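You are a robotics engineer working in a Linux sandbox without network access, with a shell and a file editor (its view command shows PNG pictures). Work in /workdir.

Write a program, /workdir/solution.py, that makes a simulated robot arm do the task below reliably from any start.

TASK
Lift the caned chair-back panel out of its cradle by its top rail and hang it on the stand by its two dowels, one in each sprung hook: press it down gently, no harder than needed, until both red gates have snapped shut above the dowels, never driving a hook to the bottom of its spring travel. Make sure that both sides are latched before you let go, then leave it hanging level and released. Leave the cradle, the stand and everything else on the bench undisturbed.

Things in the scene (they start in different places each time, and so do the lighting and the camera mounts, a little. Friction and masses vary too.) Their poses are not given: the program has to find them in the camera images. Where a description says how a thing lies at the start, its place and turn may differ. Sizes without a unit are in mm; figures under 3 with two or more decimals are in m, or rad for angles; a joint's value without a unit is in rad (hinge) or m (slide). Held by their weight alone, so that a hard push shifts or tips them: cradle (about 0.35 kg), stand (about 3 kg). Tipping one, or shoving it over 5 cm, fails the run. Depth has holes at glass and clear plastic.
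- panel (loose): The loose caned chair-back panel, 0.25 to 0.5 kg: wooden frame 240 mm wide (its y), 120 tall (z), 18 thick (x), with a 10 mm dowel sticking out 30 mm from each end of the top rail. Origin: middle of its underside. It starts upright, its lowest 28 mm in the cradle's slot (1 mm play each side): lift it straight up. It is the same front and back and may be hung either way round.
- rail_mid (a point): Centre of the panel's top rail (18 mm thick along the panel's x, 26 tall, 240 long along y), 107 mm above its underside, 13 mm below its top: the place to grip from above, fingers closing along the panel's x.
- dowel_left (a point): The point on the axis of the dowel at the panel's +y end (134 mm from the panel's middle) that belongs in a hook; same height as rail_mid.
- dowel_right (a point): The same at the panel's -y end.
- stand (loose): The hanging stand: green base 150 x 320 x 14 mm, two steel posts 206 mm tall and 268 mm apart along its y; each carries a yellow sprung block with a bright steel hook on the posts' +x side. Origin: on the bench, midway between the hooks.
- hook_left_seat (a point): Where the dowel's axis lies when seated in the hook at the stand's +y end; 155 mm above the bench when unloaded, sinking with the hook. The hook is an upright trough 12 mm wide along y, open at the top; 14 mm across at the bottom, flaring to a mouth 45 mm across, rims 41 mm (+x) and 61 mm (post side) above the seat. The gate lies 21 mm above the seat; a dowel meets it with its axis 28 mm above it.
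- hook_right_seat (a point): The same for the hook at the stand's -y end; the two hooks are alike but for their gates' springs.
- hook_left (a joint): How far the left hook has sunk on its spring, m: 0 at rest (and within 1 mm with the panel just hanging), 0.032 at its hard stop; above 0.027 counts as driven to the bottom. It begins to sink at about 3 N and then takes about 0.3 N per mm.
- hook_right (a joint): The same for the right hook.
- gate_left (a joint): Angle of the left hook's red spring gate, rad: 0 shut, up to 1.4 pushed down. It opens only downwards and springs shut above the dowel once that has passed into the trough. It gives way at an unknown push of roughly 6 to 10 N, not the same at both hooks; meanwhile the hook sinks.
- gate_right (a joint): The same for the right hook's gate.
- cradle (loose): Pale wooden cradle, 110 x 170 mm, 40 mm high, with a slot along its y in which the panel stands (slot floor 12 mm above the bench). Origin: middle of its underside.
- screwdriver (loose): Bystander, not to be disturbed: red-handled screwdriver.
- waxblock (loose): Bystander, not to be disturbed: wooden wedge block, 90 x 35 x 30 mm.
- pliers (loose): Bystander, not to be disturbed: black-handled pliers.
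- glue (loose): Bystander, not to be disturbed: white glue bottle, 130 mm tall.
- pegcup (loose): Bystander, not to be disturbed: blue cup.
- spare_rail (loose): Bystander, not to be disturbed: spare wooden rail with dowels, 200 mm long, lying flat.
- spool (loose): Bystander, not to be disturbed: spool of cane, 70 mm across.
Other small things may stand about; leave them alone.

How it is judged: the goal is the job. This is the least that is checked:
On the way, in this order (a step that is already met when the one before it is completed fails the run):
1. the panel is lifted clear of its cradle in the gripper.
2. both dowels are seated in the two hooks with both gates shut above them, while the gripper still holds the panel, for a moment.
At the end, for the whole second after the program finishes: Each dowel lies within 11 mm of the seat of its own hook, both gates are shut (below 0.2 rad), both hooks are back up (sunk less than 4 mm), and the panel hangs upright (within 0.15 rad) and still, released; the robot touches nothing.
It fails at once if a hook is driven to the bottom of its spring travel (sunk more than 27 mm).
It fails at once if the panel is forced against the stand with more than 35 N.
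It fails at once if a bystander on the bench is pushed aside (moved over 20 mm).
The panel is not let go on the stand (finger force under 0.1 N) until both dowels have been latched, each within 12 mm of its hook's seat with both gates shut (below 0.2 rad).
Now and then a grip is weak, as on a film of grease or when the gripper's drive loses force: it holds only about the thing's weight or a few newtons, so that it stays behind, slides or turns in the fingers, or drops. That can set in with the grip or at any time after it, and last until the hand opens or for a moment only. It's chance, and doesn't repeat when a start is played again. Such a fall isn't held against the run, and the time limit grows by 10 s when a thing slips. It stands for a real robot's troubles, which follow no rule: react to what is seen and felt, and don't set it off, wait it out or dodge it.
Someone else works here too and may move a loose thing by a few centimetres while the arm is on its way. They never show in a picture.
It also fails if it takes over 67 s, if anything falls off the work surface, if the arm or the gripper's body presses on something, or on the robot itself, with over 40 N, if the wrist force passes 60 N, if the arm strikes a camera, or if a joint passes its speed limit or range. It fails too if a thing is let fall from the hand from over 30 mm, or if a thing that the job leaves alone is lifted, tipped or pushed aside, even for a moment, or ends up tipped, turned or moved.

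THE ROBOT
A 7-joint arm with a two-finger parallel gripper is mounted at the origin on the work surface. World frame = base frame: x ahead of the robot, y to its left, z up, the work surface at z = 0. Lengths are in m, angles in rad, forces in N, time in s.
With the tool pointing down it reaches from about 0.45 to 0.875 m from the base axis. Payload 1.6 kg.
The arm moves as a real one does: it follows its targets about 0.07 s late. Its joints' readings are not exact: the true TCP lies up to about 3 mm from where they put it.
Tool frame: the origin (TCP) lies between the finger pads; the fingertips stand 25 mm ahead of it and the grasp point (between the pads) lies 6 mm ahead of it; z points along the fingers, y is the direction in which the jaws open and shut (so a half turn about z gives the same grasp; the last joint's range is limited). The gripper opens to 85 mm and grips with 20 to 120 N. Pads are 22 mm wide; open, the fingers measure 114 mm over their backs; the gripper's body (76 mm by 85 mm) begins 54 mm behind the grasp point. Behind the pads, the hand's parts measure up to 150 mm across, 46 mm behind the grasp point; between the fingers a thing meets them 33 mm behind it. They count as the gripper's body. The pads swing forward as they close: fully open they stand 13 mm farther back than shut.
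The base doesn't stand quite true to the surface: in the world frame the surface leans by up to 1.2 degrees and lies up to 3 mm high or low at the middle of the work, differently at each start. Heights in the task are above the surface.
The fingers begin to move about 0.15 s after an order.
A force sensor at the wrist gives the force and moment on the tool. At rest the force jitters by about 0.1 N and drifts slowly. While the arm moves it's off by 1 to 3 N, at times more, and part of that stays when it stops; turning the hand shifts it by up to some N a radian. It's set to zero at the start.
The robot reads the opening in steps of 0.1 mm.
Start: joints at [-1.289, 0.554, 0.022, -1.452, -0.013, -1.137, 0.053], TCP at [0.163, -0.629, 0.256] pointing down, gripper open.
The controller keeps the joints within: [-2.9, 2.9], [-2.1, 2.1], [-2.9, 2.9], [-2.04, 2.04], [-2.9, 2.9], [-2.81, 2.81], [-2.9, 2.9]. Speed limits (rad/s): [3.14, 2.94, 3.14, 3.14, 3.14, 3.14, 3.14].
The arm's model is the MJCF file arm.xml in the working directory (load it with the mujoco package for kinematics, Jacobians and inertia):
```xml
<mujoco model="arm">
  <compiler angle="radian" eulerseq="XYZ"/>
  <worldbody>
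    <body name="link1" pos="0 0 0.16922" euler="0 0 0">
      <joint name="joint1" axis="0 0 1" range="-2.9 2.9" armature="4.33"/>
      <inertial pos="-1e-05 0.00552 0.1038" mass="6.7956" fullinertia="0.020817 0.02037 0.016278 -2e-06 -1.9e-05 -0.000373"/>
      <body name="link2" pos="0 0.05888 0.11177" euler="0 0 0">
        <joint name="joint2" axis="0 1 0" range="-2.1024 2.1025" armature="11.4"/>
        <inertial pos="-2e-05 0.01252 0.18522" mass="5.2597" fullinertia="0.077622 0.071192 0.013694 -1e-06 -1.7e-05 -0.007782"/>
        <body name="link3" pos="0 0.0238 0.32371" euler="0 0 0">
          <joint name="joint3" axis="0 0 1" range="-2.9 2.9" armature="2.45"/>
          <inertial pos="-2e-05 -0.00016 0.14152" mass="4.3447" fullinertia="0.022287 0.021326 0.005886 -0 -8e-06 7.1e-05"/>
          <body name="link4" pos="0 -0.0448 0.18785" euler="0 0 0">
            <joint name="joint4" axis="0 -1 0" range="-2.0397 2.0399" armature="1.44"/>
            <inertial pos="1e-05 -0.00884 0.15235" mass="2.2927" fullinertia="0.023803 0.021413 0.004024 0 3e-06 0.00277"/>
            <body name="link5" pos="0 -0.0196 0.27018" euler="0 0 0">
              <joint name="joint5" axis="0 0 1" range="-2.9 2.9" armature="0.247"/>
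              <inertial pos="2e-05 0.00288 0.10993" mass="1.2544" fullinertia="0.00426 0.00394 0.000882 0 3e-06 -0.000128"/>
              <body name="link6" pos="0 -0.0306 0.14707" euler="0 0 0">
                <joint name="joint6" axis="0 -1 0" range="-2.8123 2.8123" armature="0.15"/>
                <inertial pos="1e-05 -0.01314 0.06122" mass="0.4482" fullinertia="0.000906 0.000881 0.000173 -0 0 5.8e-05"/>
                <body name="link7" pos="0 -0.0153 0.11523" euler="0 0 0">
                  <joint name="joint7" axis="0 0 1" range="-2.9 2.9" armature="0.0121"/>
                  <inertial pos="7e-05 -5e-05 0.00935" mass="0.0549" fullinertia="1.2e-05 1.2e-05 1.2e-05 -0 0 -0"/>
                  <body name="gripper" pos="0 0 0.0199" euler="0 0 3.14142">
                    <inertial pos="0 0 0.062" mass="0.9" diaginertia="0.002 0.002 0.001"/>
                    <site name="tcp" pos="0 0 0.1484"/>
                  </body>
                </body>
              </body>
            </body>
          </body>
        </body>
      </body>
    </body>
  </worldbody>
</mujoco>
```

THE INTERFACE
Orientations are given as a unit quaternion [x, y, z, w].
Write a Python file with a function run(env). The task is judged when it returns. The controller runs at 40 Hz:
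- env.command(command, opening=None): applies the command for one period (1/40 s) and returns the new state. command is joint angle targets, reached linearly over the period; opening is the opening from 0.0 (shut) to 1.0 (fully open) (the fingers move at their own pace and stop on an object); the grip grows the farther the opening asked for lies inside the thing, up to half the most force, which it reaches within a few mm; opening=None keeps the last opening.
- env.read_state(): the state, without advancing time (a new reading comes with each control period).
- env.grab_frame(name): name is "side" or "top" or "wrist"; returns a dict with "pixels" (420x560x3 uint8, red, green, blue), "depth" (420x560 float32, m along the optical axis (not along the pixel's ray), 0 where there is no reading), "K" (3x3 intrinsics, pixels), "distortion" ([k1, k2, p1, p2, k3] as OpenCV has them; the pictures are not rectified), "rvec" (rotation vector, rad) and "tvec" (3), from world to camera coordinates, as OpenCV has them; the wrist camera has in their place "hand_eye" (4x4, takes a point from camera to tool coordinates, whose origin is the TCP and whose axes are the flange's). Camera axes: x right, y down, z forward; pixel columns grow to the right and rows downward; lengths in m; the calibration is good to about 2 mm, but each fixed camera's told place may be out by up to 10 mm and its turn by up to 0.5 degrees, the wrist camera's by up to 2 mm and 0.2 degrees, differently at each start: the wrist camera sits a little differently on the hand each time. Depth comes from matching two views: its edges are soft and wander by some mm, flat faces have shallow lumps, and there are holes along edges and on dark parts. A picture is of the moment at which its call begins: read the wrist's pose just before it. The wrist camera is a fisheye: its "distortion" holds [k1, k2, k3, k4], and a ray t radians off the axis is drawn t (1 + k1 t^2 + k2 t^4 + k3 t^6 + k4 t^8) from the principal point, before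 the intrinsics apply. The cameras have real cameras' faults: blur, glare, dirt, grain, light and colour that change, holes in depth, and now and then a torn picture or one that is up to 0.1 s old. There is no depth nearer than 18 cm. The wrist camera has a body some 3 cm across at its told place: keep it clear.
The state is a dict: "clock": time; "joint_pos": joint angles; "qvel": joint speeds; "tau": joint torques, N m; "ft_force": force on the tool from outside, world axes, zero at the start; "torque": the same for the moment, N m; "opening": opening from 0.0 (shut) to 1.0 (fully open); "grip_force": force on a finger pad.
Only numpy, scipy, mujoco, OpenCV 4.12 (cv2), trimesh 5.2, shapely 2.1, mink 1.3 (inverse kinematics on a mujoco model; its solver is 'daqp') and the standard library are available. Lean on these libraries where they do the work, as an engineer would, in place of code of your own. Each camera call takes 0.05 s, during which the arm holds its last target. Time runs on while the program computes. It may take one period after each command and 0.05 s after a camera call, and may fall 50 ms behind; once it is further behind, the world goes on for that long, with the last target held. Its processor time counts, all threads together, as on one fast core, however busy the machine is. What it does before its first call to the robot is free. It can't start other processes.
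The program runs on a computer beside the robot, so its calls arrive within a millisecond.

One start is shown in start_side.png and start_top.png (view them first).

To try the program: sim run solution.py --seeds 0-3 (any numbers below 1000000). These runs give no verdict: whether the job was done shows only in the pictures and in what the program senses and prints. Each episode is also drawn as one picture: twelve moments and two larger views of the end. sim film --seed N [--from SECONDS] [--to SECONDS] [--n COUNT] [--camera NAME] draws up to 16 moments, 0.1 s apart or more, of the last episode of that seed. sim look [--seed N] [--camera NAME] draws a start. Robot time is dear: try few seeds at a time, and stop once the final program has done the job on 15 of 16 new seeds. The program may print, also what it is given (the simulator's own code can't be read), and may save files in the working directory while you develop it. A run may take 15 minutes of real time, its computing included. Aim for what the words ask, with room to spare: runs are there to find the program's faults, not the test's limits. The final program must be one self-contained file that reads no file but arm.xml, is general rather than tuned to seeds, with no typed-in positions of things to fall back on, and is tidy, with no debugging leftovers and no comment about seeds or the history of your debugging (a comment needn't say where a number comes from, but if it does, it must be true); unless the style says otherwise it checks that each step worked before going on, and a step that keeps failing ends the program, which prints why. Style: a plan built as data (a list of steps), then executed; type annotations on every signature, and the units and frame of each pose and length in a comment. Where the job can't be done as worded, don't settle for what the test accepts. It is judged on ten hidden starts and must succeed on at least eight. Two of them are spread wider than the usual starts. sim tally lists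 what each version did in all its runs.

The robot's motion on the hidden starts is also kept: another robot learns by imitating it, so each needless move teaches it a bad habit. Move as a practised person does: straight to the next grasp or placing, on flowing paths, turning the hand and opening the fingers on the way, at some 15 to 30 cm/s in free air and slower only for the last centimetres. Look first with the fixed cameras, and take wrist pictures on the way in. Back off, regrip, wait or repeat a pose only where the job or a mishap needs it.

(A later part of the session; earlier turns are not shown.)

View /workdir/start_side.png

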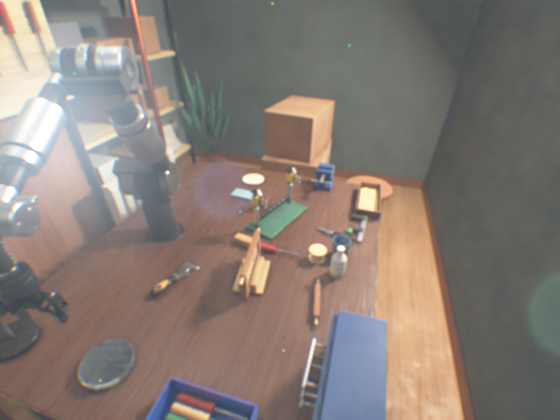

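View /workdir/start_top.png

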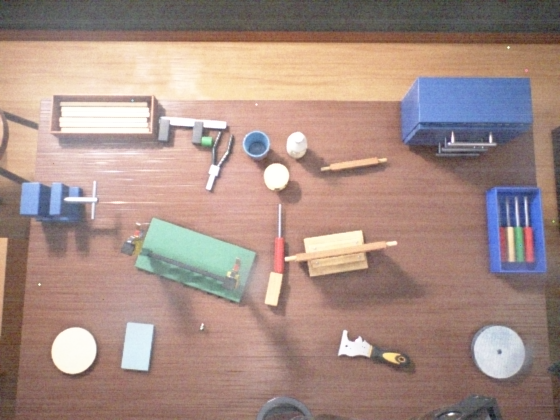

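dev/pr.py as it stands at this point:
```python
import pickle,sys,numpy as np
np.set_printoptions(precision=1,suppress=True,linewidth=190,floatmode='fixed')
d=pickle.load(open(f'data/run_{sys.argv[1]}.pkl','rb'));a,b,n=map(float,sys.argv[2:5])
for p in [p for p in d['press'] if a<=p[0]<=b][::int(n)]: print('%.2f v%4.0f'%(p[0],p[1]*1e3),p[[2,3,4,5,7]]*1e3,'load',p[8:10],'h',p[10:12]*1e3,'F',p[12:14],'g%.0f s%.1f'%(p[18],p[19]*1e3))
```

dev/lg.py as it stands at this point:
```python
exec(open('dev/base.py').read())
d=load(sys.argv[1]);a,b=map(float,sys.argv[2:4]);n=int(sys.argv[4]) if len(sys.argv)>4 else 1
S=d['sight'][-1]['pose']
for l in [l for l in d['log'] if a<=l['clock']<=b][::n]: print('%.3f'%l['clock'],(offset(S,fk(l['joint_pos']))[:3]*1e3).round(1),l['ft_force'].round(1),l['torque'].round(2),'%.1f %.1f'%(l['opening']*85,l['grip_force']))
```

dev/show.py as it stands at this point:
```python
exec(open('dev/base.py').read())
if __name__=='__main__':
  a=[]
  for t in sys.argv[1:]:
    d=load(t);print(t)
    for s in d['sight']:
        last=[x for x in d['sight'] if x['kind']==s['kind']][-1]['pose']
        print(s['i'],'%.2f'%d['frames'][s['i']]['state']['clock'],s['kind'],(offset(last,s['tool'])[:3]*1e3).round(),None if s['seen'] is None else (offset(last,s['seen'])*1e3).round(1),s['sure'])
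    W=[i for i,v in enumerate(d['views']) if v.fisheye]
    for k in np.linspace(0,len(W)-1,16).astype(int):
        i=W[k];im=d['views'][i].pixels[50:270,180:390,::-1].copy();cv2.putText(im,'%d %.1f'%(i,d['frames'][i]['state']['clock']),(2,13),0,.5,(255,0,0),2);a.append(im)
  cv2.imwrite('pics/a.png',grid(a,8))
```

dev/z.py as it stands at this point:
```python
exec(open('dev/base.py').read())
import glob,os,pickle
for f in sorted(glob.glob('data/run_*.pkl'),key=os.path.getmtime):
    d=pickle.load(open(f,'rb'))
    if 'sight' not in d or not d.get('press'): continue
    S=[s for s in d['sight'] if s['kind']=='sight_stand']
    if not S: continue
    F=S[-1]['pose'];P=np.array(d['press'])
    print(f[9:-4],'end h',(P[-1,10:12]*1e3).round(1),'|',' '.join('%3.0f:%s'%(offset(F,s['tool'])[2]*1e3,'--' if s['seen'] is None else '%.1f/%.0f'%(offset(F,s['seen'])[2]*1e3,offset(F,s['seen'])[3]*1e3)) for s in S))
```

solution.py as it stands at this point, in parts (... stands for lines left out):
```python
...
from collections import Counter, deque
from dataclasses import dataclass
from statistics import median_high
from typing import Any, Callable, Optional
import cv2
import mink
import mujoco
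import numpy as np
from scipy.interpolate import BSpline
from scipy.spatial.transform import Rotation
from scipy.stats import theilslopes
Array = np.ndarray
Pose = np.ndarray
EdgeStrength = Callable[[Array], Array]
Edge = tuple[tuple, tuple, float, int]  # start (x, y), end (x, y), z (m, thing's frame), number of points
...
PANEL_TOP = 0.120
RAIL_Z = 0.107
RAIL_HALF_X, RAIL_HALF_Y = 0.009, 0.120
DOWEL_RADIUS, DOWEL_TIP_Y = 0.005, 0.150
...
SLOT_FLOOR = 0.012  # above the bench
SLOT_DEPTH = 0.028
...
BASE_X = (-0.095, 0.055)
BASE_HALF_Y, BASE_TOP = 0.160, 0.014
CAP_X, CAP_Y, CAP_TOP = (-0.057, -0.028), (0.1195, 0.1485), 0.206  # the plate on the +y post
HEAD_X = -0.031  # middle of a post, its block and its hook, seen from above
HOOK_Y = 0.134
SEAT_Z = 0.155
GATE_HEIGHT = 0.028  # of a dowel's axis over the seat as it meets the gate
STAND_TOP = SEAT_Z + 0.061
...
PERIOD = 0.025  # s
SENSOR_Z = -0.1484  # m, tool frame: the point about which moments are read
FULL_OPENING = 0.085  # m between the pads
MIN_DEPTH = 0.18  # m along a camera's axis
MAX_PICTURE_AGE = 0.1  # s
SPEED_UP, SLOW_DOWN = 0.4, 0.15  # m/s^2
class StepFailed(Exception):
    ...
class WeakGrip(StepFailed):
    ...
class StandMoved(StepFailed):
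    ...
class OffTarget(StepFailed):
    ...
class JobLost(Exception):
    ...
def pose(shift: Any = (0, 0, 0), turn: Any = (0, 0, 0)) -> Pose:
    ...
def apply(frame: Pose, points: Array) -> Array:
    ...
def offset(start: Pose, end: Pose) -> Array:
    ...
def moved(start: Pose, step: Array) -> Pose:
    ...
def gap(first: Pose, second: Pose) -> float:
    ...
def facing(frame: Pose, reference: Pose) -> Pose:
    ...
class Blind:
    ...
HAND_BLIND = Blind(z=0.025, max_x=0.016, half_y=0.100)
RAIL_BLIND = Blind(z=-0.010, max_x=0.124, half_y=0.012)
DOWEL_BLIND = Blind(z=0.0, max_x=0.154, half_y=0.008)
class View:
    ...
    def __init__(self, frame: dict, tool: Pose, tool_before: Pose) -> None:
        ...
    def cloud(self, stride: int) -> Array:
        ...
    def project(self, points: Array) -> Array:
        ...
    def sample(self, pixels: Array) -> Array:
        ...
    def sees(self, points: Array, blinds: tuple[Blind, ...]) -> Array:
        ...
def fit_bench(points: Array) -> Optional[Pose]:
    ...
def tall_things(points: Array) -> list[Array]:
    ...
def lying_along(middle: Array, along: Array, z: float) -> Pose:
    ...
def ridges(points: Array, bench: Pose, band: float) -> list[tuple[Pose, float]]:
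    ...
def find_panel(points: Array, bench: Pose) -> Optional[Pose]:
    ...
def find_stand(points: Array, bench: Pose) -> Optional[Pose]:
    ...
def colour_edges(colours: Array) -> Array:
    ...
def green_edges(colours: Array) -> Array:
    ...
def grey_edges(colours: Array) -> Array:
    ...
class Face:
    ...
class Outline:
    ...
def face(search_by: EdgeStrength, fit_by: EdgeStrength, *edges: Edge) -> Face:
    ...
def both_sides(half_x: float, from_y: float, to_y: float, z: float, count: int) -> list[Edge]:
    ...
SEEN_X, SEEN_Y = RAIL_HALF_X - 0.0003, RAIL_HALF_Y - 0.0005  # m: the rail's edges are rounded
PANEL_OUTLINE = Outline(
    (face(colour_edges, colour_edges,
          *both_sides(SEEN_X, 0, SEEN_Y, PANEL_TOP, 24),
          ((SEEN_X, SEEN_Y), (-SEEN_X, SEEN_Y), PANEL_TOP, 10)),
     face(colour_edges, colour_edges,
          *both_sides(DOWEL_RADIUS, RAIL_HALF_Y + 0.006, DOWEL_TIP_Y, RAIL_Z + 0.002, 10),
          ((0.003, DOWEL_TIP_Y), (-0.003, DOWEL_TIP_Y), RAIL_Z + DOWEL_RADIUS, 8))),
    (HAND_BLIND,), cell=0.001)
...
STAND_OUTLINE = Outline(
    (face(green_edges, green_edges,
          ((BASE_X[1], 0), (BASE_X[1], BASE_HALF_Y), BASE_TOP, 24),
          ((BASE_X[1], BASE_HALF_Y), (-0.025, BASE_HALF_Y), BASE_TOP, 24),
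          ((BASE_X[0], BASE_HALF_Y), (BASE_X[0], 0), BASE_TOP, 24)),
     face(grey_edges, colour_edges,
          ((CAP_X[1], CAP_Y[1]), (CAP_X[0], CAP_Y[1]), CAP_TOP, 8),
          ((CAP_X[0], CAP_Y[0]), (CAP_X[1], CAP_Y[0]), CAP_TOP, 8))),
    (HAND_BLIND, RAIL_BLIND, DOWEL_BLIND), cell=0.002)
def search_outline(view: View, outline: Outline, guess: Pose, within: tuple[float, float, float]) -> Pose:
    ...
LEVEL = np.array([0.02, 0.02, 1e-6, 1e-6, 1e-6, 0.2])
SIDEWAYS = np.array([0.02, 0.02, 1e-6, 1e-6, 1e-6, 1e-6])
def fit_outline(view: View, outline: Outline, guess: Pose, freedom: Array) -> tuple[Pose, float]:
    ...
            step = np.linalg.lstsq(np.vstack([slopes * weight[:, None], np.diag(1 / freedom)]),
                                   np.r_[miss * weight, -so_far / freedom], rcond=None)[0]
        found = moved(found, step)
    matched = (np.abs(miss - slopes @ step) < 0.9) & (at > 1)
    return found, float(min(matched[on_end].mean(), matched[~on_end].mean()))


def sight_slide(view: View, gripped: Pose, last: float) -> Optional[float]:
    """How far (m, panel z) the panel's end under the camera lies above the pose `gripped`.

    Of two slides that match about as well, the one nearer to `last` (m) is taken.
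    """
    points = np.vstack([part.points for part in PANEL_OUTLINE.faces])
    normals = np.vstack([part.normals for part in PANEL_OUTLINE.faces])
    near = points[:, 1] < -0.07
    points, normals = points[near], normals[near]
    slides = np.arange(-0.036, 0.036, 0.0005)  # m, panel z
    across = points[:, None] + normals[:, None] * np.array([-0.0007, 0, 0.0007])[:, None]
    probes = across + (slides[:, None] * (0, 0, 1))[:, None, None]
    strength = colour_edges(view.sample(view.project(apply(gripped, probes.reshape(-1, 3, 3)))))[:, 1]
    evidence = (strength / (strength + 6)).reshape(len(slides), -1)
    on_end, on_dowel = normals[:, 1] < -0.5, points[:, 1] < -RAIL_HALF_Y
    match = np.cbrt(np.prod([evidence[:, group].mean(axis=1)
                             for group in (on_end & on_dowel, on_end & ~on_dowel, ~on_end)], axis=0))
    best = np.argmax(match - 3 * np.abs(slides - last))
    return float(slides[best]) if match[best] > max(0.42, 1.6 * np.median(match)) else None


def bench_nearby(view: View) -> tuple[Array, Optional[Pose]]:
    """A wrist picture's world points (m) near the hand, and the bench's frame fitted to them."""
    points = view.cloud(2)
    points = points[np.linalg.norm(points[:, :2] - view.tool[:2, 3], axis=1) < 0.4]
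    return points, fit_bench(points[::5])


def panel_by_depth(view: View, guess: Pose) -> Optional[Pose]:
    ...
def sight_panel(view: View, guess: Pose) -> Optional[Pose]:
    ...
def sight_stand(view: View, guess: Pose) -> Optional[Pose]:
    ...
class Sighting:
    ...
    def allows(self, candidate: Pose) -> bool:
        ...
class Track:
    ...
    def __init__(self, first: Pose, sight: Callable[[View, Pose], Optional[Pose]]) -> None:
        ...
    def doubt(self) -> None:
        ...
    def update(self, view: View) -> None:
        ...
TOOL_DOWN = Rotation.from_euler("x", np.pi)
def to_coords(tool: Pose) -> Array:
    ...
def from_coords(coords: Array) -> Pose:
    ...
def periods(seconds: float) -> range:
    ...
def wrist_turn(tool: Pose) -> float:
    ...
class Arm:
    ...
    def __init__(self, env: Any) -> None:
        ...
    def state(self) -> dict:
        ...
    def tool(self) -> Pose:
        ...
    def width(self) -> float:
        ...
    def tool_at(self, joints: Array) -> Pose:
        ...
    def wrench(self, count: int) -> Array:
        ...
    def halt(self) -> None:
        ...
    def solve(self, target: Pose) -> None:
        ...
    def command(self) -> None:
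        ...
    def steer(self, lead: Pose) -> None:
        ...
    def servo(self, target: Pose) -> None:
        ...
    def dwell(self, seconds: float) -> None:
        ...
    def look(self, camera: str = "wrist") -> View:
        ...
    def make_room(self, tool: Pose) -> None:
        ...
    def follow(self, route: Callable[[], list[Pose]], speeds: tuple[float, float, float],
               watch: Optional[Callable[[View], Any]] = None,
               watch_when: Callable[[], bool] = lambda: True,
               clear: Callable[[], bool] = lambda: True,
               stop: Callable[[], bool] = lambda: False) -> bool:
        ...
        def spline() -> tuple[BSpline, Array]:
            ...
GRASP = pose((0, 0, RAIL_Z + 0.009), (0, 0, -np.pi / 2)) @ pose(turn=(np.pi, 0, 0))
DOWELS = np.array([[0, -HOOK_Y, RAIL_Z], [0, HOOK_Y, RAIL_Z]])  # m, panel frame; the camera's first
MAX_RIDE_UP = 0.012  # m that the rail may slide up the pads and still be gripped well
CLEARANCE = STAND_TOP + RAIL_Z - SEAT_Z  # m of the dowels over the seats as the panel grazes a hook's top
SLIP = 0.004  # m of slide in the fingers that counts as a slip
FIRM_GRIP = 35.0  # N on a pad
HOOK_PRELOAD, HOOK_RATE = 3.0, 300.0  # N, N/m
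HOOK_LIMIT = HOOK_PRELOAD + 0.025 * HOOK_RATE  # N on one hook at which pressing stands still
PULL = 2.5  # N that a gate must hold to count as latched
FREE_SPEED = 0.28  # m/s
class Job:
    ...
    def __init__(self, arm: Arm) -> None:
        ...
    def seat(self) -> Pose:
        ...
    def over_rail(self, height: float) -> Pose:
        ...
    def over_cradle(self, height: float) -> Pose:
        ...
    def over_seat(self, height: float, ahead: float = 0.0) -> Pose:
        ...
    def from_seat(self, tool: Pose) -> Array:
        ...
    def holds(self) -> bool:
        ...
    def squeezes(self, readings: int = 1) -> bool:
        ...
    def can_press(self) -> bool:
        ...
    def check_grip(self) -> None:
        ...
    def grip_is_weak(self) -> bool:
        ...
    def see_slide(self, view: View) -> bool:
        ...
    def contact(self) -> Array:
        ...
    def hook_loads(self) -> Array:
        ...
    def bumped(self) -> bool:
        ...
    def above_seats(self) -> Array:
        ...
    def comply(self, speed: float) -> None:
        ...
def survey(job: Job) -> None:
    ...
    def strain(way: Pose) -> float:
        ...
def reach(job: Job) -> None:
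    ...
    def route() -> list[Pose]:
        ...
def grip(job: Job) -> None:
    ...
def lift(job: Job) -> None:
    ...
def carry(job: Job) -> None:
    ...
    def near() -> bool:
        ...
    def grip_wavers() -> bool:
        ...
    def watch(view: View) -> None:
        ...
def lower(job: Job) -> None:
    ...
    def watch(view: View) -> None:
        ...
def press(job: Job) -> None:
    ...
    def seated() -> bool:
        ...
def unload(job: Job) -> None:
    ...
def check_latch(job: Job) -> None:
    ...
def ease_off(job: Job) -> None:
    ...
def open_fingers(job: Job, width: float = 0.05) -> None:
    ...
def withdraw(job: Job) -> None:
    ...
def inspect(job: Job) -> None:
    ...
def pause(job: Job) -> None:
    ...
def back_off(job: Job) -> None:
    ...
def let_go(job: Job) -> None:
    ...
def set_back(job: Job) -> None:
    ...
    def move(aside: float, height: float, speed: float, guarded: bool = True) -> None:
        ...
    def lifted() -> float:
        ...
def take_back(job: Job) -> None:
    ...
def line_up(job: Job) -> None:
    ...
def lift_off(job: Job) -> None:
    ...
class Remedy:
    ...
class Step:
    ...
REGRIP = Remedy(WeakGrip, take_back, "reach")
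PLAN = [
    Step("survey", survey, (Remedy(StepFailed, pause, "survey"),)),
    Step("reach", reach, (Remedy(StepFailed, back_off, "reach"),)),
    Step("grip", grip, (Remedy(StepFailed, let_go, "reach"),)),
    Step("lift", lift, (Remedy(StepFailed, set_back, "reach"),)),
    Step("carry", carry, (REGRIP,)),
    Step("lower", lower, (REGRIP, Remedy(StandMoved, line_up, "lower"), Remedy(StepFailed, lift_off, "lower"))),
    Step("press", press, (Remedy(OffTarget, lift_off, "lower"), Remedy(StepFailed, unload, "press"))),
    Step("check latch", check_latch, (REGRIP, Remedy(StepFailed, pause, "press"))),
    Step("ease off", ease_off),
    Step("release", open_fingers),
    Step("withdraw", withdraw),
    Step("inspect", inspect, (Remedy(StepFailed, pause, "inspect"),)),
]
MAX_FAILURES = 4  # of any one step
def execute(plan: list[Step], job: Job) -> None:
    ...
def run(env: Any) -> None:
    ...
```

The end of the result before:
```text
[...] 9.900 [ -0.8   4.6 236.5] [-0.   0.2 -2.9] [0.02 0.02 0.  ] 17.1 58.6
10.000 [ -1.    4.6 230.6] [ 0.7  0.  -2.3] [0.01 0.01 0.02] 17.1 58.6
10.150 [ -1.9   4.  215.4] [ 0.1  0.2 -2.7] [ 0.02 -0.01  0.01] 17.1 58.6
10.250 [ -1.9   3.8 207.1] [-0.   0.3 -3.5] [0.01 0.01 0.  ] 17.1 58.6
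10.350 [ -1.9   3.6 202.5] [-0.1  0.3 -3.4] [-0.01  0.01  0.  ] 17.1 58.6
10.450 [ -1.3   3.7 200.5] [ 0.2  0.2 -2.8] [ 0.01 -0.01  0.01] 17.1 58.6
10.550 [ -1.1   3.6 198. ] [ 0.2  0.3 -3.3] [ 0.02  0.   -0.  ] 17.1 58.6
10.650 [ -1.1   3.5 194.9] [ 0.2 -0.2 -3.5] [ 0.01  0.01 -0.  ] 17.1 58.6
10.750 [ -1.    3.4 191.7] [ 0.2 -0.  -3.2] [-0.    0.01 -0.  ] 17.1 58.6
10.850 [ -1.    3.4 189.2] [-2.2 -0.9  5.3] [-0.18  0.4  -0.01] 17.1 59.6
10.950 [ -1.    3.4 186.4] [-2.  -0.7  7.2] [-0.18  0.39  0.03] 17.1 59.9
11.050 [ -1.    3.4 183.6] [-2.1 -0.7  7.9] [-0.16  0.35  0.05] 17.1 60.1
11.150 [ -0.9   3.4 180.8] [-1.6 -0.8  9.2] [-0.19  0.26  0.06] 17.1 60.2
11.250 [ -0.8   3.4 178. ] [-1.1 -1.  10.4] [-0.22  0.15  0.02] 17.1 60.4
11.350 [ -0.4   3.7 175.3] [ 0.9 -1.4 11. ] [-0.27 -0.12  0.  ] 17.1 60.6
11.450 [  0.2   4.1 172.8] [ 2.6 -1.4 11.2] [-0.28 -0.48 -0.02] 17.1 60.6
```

```bash
cd /workdir && cat > dev/sl.py <<'EOF'
exec(open('dev/base.py').read())
import inspect as _i
src=open('solution.py').read();src=src[src.index('def sight_slide'):src.index('def bench_nearby')]
src=src[:src.rindex('    return')]+'    return slides,match,[evidence[best,g].mean() for g in (on_end & on_dowel, on_end & ~on_dowel, ~on_end)],best,points\n'
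exec(src.replace('def sight_slide','def ss'))
d=load(sys.argv[1]);a=[]
for i,r,sl,g in d['slide']:
    v=d['views'][i];G=v.tool@np.linalg.inv(g);s,m,ev,b,pts=ss(v,G,0)
    print(i,'%.2f'%d['frames'][i]['state']['clock'],r,'best %.1f match %.2f med %.2f'%(s[b]*1e3,m[b],np.median(m)),np.round(ev,2),'rival %.2f'%m[abs(s-s[b])>.005].max())
    px=v.project(apply(G,pts));c=px.mean(0).astype(int)
    im=cv2.resize(v.pixels[c[1]-40:c[1]+30,c[0]-25:c[0]+25,::-1],None,fx=4,fy=4,interpolation=cv2.INTER_CUBIC)
    for p in px[::2]: cv2.circle(im,tuple(((p-c+(25,40)+.5)*4).astype(int)),1,(0,255,0),-1)
    cv2.putText(im,'%d %s'%(i,r),(2,13),0,.5,(255,255,0),1);a.append(im)
cv2.imwrite('pics/a.png',grid(a[-21:],7))
EOF
python dev/sl.py 0.02939
```

View /workdir/pics/a.png

```text
7 3.75 True best 0.5 match 0.66 med 0.35 [0.84 0.49 0.68] rival 0.44
8 4.03 True best 0.0 match 0.63 med 0.34 [0.8  0.48 0.65] rival 0.47
9 6.83 True best 0.0 match 0.64 med 0.28 [0.76 0.62 0.54] rival 0.38
10 7.10 True best 2.0 match 0.57 med 0.29 [0.83 0.37 0.62] rival 0.43
11 7.38 True best 1.5 match 0.53 med 0.31 [0.51 0.41 0.7 ] rival 0.48
12 7.65 True best 1.5 match 0.63 med 0.30 [0.78 0.46 0.72] rival 0.55
13 7.92 True best 0.0 match 0.61 med 0.32 [0.82 0.42 0.66] rival 0.48
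14 8.20 True best 1.5 match 0.65 med 0.32 [0.78 0.52 0.69] rival 0.46
15 8.47 True best 1.5 match 0.66 med 0.34 [0.77 0.52 0.72] rival 0.47
18 9.72 True best 0.0 match 0.66 med 0.33 [0.84 0.52 0.67] rival 0.52
19 10.00 True best 1.5 match 0.64 med 0.34 [0.81 0.45 0.71] rival 0.50
20 11.50 True best 0.5 match 0.69 med 0.37 [0.82 0.56 0.71] rival 0.57
21 11.70 True best 1.5 match 0.65 med 0.37 [0.83 0.54 0.6 ] rival 0.49
22 11.80 True best 2.5 match 0.70 med 0.38 [0.84 0.62 0.67] rival 0.50
23 11.93 False best 2.0 match 0.59 med 0.40 [0.46 0.76 0.59] rival 0.56
24 12.00 False best 0.0 match 0.66 med 0.42 [0.6  0.76 0.64] rival 0.51
25 12.07 True best 0.0 match 0.67 med 0.42 [0.58 0.81 0.64] rival 0.54
26 12.18 False best 0.0 match 0.66 med 0.43 [0.62 0.75 0.63] rival 0.55
27 12.25 False best 0.0 match 0.66 med 0.43 [0.57 0.78 0.64] rival 0.55
28 12.32 False best 0.5 match 0.65 med 0.42 [0.56 0.78 0.62] rival 0.50
29 12.60 False best -0.5 match 0.64 med 0.41 [0.63 0.7  0.6 ] rival 0.51
30 12.65 False best -2.0 match 0.64 med 0.42 [0.68 0.7  0.56] rival 0.53
```

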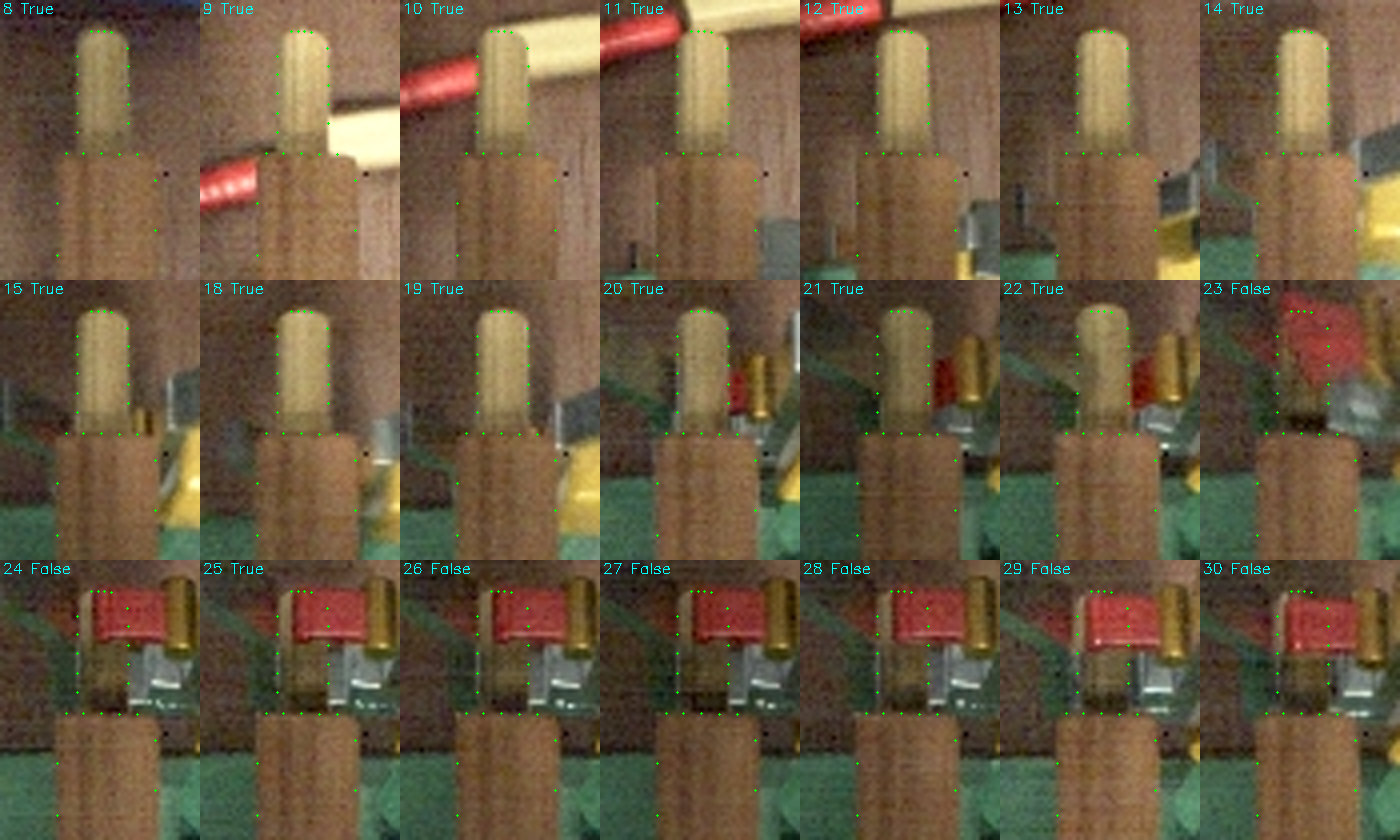

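```bash
cd /workdir && cat > dev/sl2.py <<'EOF'
exec(open('dev/sl.py').read().split('d=load')[0])
import glob
n=0
for f in sorted(glob.glob('data/run_*.pkl'),key=os.path.getmtime):
    try: d=load(f[9:-4])
    except Exception: continue
    rows=[]
    for rec in d.get('slide',[]):
        if len(rec)!=4: continue
        i,r,sl,g=rec;v=d['views'][i];s,m,ev,b,pts=ss(v,v.tool@np.linalg.inv(g),sl);n+=1
        rows.append((s[b]*1e3,m[b],m[b]/np.median(m)))
    if any(r[2]<1.6 for r in rows):
        print(f[9:-4],' '.join('%.0f'%r[0]+('[%.2f,%.2f]'%r[1:] if r[2]<1.6 else '') for r in rows))
print(n)
EOF
python dev/sl2.py
```

```text
0.00086 0 0 0 1 0 1 0 0 0 0 1 2 1[0.48,1.54] 3 3
-0.01047 1 1 0 0 0 1 0 0 0 0 0 1 2 1 -1[0.42,1.43] 1 2
0.01428 0 1 -1 -0[0.48,1.50] -1 -1 -1 -1 -1 4 16 15 15 15 15 15 16 16 17 15 15 0 0 0 4[0.59,1.56] 1 0 0 0 0 1 2 1 0 1
0.01548 0 -4 -4 -0 -0 -0 0 1 18 6[0.35,1.30] 0 0 -1 -1 -0 -0 -1 -0 -1 -0 0 -1 -1
0.02939 1 0 0 2 2 2 0 2 2 0 2 1 2 3 2[0.59,1.48] 0[0.66,1.56] 0 0[0.66,1.55] 0[0.66,1.52] 1[0.65,1.54] -0[0.64,1.59] -2[0.64,1.53]
340
```

```bash
cd /workdir && sed -i 's/max(0.42, 1.6 \* np.median(match))/max(0.42, 1.45 * np.median(match))/' solution.py && grep -c '1.45 \* np.median' solution.py && md5sum solution.py && sim run solution.py --seeds 300-307 | grep -v -e printed
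```

```text
1
a01be3727cbefa489dd67614d9d87172  solution.py
seed 300: ran (18.47 s, 0.05 s of it while the program computed)
  peaks (forces smoothed over 0.04 s; joint_speed as a share of its limit): {'wrist_N': 15.87, 'joint_speed': 0.22}; upsets: ['stand was moved 15 mm at 9.6 s']
    'lower' failed at 9.8 s: the stand is not where it was
    Done: the panel hangs latched on the stand.
seed 301: ran (15.27 s, 0.05 s of it while the program computed)
  peaks (forces smoothed over 0.04 s; joint_speed as a share of its limit): {'wrist_N': 10.32, 'joint_speed': 0.2}; upsets: ['stand was moved 23 mm at 8.9 s']
    'lower' failed at 9.2 s: the stand is not where it was
    Done: the panel hangs latched on the stand.
seed 302: ran (16.92 s, 0.05 s of it while the program computed)
  peaks (forces smoothed over 0.04 s; joint_speed as a share of its limit): {'wrist_N': 9.57, 'joint_speed': 0.25}; upsets: ['stand was moved 35 mm at 10.6 s']
    'lift' failed at 5.3 s: the grip is too weak to lift the panel
    'lower' failed at 10.8 s: the stand is not where it was
    Done: the panel hangs latched on the stand.
seed 303: ran (14.17 s)
  peaks (forces smoothed over 0.04 s; joint_speed as a share of its limit): {'wrist_N': 10.49, 'joint_speed': 0.31}
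    Done: the panel hangs latched on the stand.
seed 304: ran (16.37 s)
  peaks (forces smoothed over 0.04 s; joint_speed as a share of its limit): {'wrist_N': 10.34, 'joint_speed': 0.21}
    'lift' failed at 5.8 s: the grip is too weak to lift the panel
    Done: the panel hangs latched on the stand.
seed 305: ran (36.25 s, 0.05 s of it while the program computed)
  peaks (forces smoothed over 0.04 s; joint_speed as a share of its limit): {'wrist_N': 23.8, 'joint_speed': 0.23}; upsets: ['stand was moved 32 mm at 7.7 s']
    'lower' failed at 7.8 s: the panel touched the stand too high up
    'check latch' failed at 17.4 s: a gate does not hold its dowel
    'press' failed at 21.2 s: a gate does not give way within its hook's travel
    'press' failed at 25.8 s: a gate does not give way within its hook's travel
    'press' failed at 30.4 s: a gate does not give way within its hook's travel
    'press' failed at 35.0 s: a gate does not give way within its hook's travel
    Stopped: 'press' cannot be made to work: a gate does not give way within its hook's travel
seed 306: ran (16.1 s, 0.05 s of it while the program computed)
  peaks (forces smoothed over 0.04 s; joint_speed as a share of its limit): {'wrist_N': 9.89, 'joint_speed': 0.18}; upsets: ['stand was moved 31 mm at 9.0 s']
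    'lower' failed at 9.0 s: the panel touched the stand too high up
    Done: the panel hangs latched on the stand.
seed 307: ran (14.84 s, 0.07 s of it while the program computed)
  peaks (forces smoothed over 0.04 s; joint_speed as a share of its limit): {'wrist_N': 8.64, 'joint_speed': 0.22}
    Done: the panel hangs latched on the stand.
seed 300 drawn, picture: /workdir/pics/film_85_300.png
seed 301 drawn, picture: /workdir/pics/film_85_301.png
seed 302 drawn, picture: /workdir/pics/film_85_302.png
seed 303 drawn, picture: /workdir/pics/film_85_303.png
seed 304 drawn, picture: /workdir/pics/film_85_304.png
seed 305 drawn, picture: /workdir/pics/film_85_305.png
seed 306 drawn, picture: /workdir/pics/film_85_306.png
seed 307 drawn, picture: /workdir/pics/film_85_307.png
8 run
```

```bash
cd /workdir && sim film --seed 305 --from 7.5 --to 19.5 --n 16 --camera wrist; sim film --seed 300 --from 10.5 --to 17.5 --n 16 --camera wrist; ls -t pics | head -3
```

View /workdir/pics/film_85_305.png

```text
picture: /workdir/pics/part_3_305.png
picture: /workdir/pics/part_4_300.png
part_4_300.png
part_3_305.png
film_85_307.png
```

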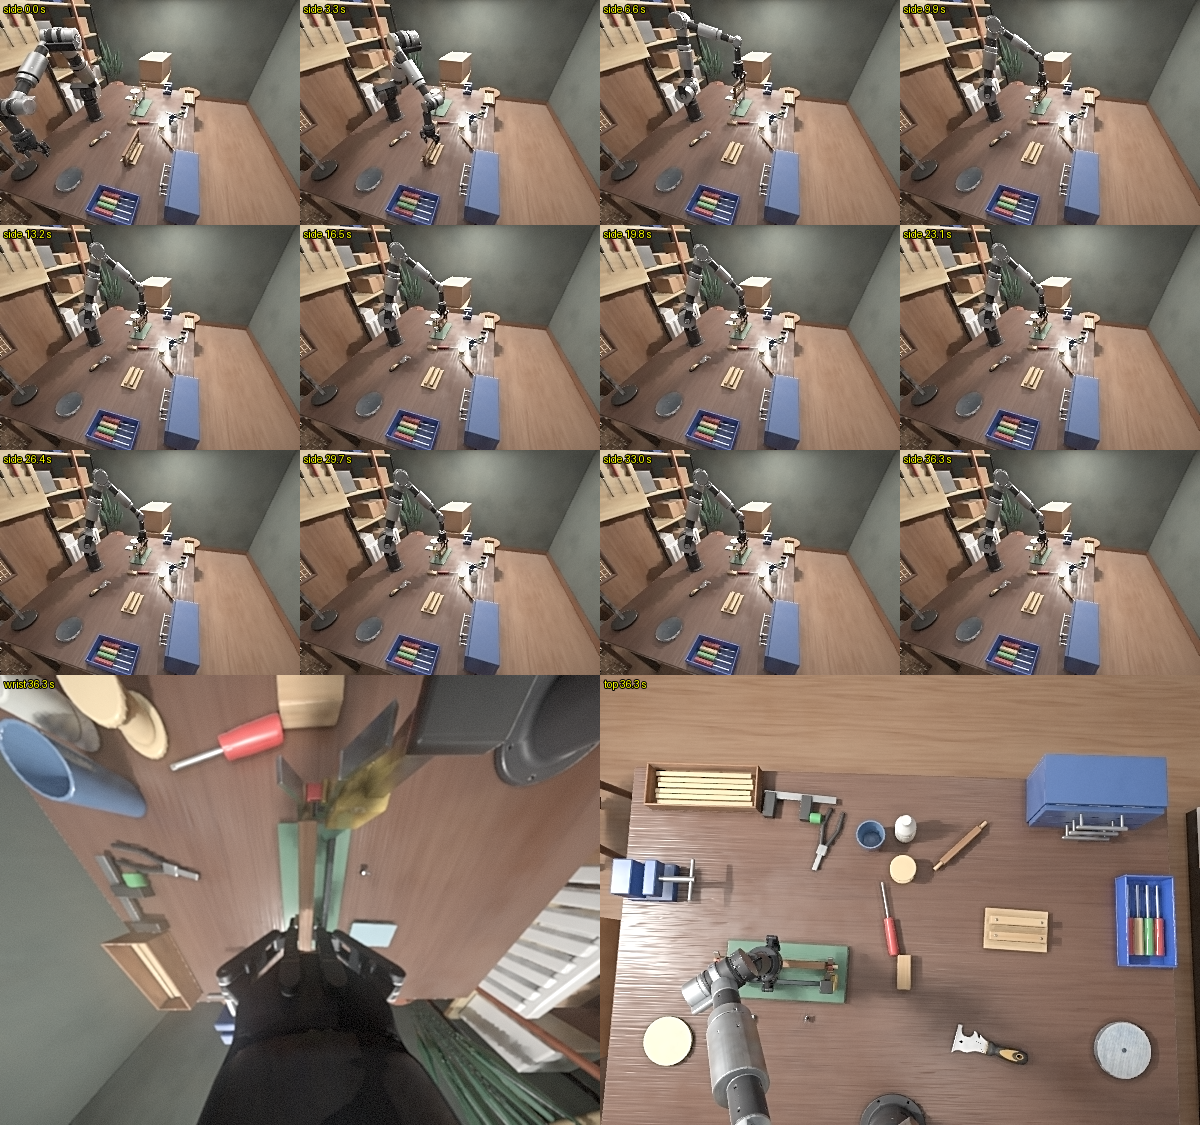

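```bash
cd /workdir && echo "MAX_FAILURES=2" > dev/short.py; cat solution.py dev/wrap.py dev/short.py > dev/try.py; sim run dev/try.py --seeds 305 | grep -v -e drawn -e printed | tee /tmp/o.txt; TAG=$(grep -o 'tag [-0-9.]*' /tmp/o.txt | cut -d' ' -f2); python dev/show.py $TAG | grep stand; python dev/lg.py $TAG 7.5 8.6 1; python dev/pr.py $TAG 9 20 4; python dev/sl.py $TAG
```

View /workdir/pics/part_3_305.png

View /workdir/pics/part_4_300.png

```text
seed 305: ran (14.87 s)
  peaks (forces smoothed over 0.04 s; joint_speed as a share of its limit): {'wrist_N': 8.47, 'joint_speed': 0.23}; upsets: ['stand was moved 32 mm at 7.6 s']
    'lower' failed at 7.7 s: the panel touched the stand too high up
    Done: the panel hangs latched on the stand.
    tag -0.00572 grip 3.0 lift 3.7 carry 4.5 lower 7.2 lower 8.9 press 10.0 check 11.8 ease  11.8 relea 12.0 withd 12.2 inspe 13.4
    peak [7.1 6.1] end h [-0.9  0.4] xyz/yaw [ 1.1 -0.1 -1.1  1.5] inhand [-1.2 -0.4] blind 0 slip False 0
1 run
9 6.80 sight_stand [  29. -111.  370.] [ 13.3 -31.2  -0.2  -1.   -0.9   0.3] False
10 7.08 sight_stand [ 20. -65. 364.] [ 13.5 -30.5  -0.1  -1.   -0.6   0.5] True
11 7.35 sight_stand [ 15. -33. 351.] [ 13.5 -29.3  -0.2  -0.5   0.1   1.4] True
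12 7.62 sight_stand [ 14. -29. 314.] [ 13.5 -29.1   0.1  -0.4  -0.5   0.6] True
13 7.90 sight_stand [ 14. -29. 292.] [-0.1 -0.8  0.1 -0.7  0.  -0.9] False
14 8.12 sight_stand [ 14. -29. 303.] [-0.  -0.7  0.  -0.9  0.3  0.1] True
15 8.97 sight_stand [  6.   1. 316.] [-0.  -0.3  0.  -0.6 -0.1 -0.8] True
16 9.25 sight_stand [  1.   2. 308.] [ 0.  -0.2 -0.   0.  -0.5  0.2] True
17 9.53 sight_stand [  0.   1. 264.] [ 0.1 -0.   0.3  0.3 -0.1 -0.6] True
18 9.80 sight_stand [  0.   1. 230.] [-0.   0.1  0.4 -0.   0.1  0.2] True
7.500 [ 14.1 -28.5 333.5] [ 0.3  0.4 -4. ] [ 0.03 -0.04 -0.01] 17.1 58.7
7.525 [ 14.2 -28.5 329.8] [ 0.7  0.5 -4.6] [ 0.02 -0.02  0.  ] 17.1 58.7
7.550 [ 14.1 -28.6 325.9] [ 0.5  0.5 -4.3] [-0.01  0.   -0.02] 17.1 58.7
7.575 [ 14.1 -28.7 321.9] [-0.   0.2 -4.2] [-0.02  0.02  0.  ] 17.1 58.7
7.600 [ 14.  -28.8 318. ] [-0.3  0.1 -3.9] [-0.01  0.01  0.01] 17.1 58.7
7.625 [ 14.1 -28.8 313.9] [-0.4  0.2 -3.1] [-0.05  0.06  0.  ] 17.1 58.7
7.700 [ 14.3 -29.1 301.8] [-0.4 -0.9  3.3] [-0.87 -0.11  0.09] 17.1 59.8
7.725 [ 14.4 -29.1 298.8] [-0.7 -0.   6.1] [-0.92  0.03 -0.01] 17.1 60.1
7.750 [ 14.6 -28.9 295.8] [-0.7  0.3  4.5] [-0.99  0.16 -0.09] 17.1 60.1
7.775 [ 14.6 -29.  293.3] [-0.3  0.1  4. ] [-0.95 -0.01  0.01] 17.1 60.1
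7.800 [ 14.4 -29.1 291.8] [0.2 0.1 2.9] [-0.9  -0.18  0.07] 17.1 60.0
7.825 [ 14.4 -29.1 291.1] [0.4 0.1 3.3] [-0.9  -0.21  0.06] 17.1 59.9
7.850 [ 14.5 -29.1 291.1] [ 0.4 -0.3  4.1] [-0.97 -0.1   0.04] 17.1 59.9
7.875 [ 14.5 -29.1 291.2] [ 0.3 -0.1  4. ] [-0.98 -0.13  0.03] 17.1 59.9
7.900 [ 14.4 -29.1 291.5] [ 0.6 -0.6  3.4] [-1.   -0.15  0.02] 17.1 59.9
7.975 [ 14.3 -29.1 294.2] [ 0.6 -1.   2.6] [-1.07 -0.2   0.04] 17.1 59.7
8.000 [ 14.2 -29.2 295.3] [ 0.9 -1.3  1.2] [-1.04 -0.28  0.07] 17.1 59.7
8.025 [ 14.1 -29.2 296.6] [ 0.8 -1.2  0.9] [-0.87 -0.25  0.08] 17.1 59.6
8.050 [ 14.1 -29.2 298.2] [ 0.7 -1.2  0.8] [-0.83 -0.2   0.08] 17.1 59.6
8.075 [ 14.1 -29.1 299.8] [ 0.5 -1.1  0.5] [-0.79 -0.17  0.04] 17.1 59.4
8.100 [ 14.  -29.1 301.5] [ 0.7 -1.   0. ] [-0.72 -0.14  0.03] 17.1 59.3
8.125 [ 14.  -28.9 303.1] [ 0.7 -0.5 -0.6] [-0.63 -0.15  0.04] 17.1 59.3
8.200 [ 13.8 -28.5 308.1] [-0.1 -0.7 -0.2] [-0.49  0.03 -0.02] 17.1 59.2
8.225 [ 13.8 -28.4 309.2] [ 0.4 -0.8 -1.6] [-0.43 -0.09  0.01] 17.1 59.1
8.250 [ 13.7 -28.3 310.5] [ 0.2 -0.6 -2.1] [-0.35 -0.1   0.04] 17.1 59.0
8.275 [ 13.6 -28.3 311.7] [ 0.2 -0.4 -2.2] [-0.31 -0.06  0.02] 17.1 59.0
8.300 [ 13.6 -28.2 312.8] [ 0.3 -0.8 -3.2] [-0.28 -0.03 -0.01] 17.1 58.7
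8.325 [ 13.5 -28.  313.8] [-0.1  0.3 -3.9] [0.1  0.   0.01] 17.1 58.7
8.350 [ 13.5 -27.6 314.6] [-0.1 -0.3 -4. ] [-0.13  0.02 -0.  ] 17.1 58.7
8.375 [ 13.5 -27.2 315.2] [ 0.  -0.3 -4.1] [-0.03 -0.   -0.  ] 17.1 58.7
8.400 [ 13.5 -26.6 315.8] [-0.1 -0.9 -4.5] [-0.11  0.    0.02] 17.1 58.7
8.425 [ 13.5 -25.6 316.3] [ 0.3 -0.9 -3.8] [-0.09 -0.    0.01] 17.1 58.7
8.450 [ 13.4 -24.3 316.8] [-0.1 -0.7 -4.1] [-0.13  0.01  0.01] 17.1 58.7
8.475 [ 13.5 -22.6 317.1] [-0.2 -0.8 -4.4] [-0.1   0.    0.01] 17.1 58.7
8.500 [ 13.5 -20.6 317.3] [-0.4 -0.8 -4.6] [-0.08  0.01  0.  ] 17.1 58.7
8.525 [ 13.5 -18.5 317.4] [-0.1 -0.7 -4.5] [-0.05  0.01 -0.  ] 17.1 58.7
8.550 [ 13.5 -16.1 317.4] [ 0.2  0.1 -4.4] [-0.03 -0.01 -0.01] 17.1 58.7
8.575 [ 13.5 -13.8 317.2] [-0.3  0.2 -4.3] [-0.02 -0.   -0.02] 17.1 58.7
8.600 [ 13.5 -11.4 317. ] [-0.1  0.3 -4.2] [ 0.02 -0.   -0.  ] 17.1 58.7
10.05 v -30 [-0.1  0.1 44.3  0.1  0.1] load [-0.1  0.2] h [44.2 44.3] F [ 0.1 -0.2] g59 s0.0
10.15 v -30 [-0.3  0.0 39.5 -0.6  0.2] load [-0.3  0.3] h [39.5 39.4] F [-0.0 -0.6] g59 s0.0
10.25 v -30 [-0.0  0.3 37.1  0.5  0.2] load [0.1 0.4] h [37.0 37.1] F [ 0.1 -0.2] g59 s0.0
10.35 v -30 [ 0.1  0.3 34.4  0.7  0.4] load [0.1 0.3] h [34.3 34.5] F [ 0.2 -0.1] g59 s0.0
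10.45 v -30 [ 0.1  0.1 31.3  0.5  0.1] load [0.3 0.1] h [31.3 31.4] F [0.5 0.1] g59 s0.0
10.55 v -30 [ 0.1 -0.0 28.1  0.2 -0.0] load [0.2 0.2] h [28.1 28.2] F [0.2 0.0] g59 s0.0
10.65 v -30 [ 0.1  0.0 25.5 -0.1 -0.0] load [4.4 4.5] h [30.1 30.5] F [-1.8 -1.3] g60 s0.0
10.75 v -30 [ 0.1  0.0 22.7  0.4 -0.3] load [5.2 4.7] h [30.0 28.5] F [-1.6 -1.2] g60 s0.0
10.85 v -30 [ 0.2  0.0 19.8  0.5 -0.2] load [6.0 5.2] h [29.7 27.3] F [-0.7 -1.1] g60 s0.0
10.95 v -30 [ 0.3  0.1 17.0  0.7 -0.4] load [6.6 5.7] h [28.8 25.9] F [-1.0 -1.1] g60 s0.0
11.05 v -28 [ 0.8  0.3 14.2  1.4 -0.7] load [7.1 5.9] h [27.6 24.0] F [ 0.3 -0.8] g61 s0.0
11.15 v -27 [ 1.4  0.5 11.6  2.2 -1.0] load [7.0 6.1] h [24.6 22.2] F [ 2.2 -1.0] g61 s0.0
11.30 v -27 [ 2.0  0.8  7.9  2.4 -0.9] load [6.8 5.7] h [20.3 17.2] F [ 3.0 -0.6] g60 s0.0
11.40 v -29 [ 2.2  1.0  6.1  2.3 -0.9] load [7.0 4.8] h [19.1 12.5] F [ 1.5 -0.1] g60 s0.0
11.60 v -18 [ 1.3  0.2  1.1 -0.3  1.2] load [5.1 0.2] h [8.2 1.1] F [ 2.7 -0.3] g59 s0.0
11.75 v -18 [ 1.0 -0.1 -0.6 -1.1  1.6] load [3.2 3.4] h [0.2 0.5] F [ 0.2 -0.2] g60 s0.0
11.90 v  15 [ 1.0 -0.0 -1.2 -0.8  1.8] load [3.3 3.6] h [0.0 0.8] F [-1.0 -0.0] g60 s0.0
12.00 v  15 [ 1.1 -0.1 -1.1 -0.6  1.5] load [3.0 3.5] h [-0.9  0.4] F [-0.1  0.9] g60 s0.0
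7 3.95 True best 0.0 match 0.62 med 0.16 [0.8  0.51 0.57] rival 0.24
8 4.22 True best 0.5 match 0.54 med 0.15 [0.7  0.41 0.54] rival 0.22
9 6.80 True best 0.5 match 0.61 med 0.16 [0.77 0.52 0.57] rival 0.32
10 7.08 True best 0.5 match 0.62 med 0.18 [0.76 0.55 0.57] rival 0.35
11 7.35 True best 0.5 match 0.62 med 0.19 [0.76 0.51 0.61] rival 0.35
12 7.62 True best 0.5 match 0.64 med 0.19 [0.79 0.56 0.59] rival 0.37
15 8.97 True best 0.0 match 0.55 med 0.17 [0.52 0.56 0.56] rival 0.41
16 9.25 True best 0.5 match 0.56 med 0.17 [0.53 0.58 0.58] rival 0.47
17 9.53 True best 0.5 match 0.60 med 0.17 [0.66 0.54 0.59] rival 0.36
18 9.80 True best 1.0 match 0.61 med 0.20 [0.79 0.45 0.62] rival 0.47
19 11.22 True best 0.5 match 0.61 med 0.22 [0.76 0.47 0.63] rival 0.32
20 11.43 True best 1.0 match 0.61 med 0.23 [0.74 0.5  0.62] rival 0.36
21 11.53 True best 2.0 match 0.63 med 0.22 [0.78 0.53 0.6 ] rival 0.35
22 11.65 True best 0.0 match 0.56 med 0.24 [0.68 0.54 0.47] rival 0.39
23 11.80 True best 0.5 match 0.49 med 0.25 [0.46 0.53 0.48] rival 0.53
```

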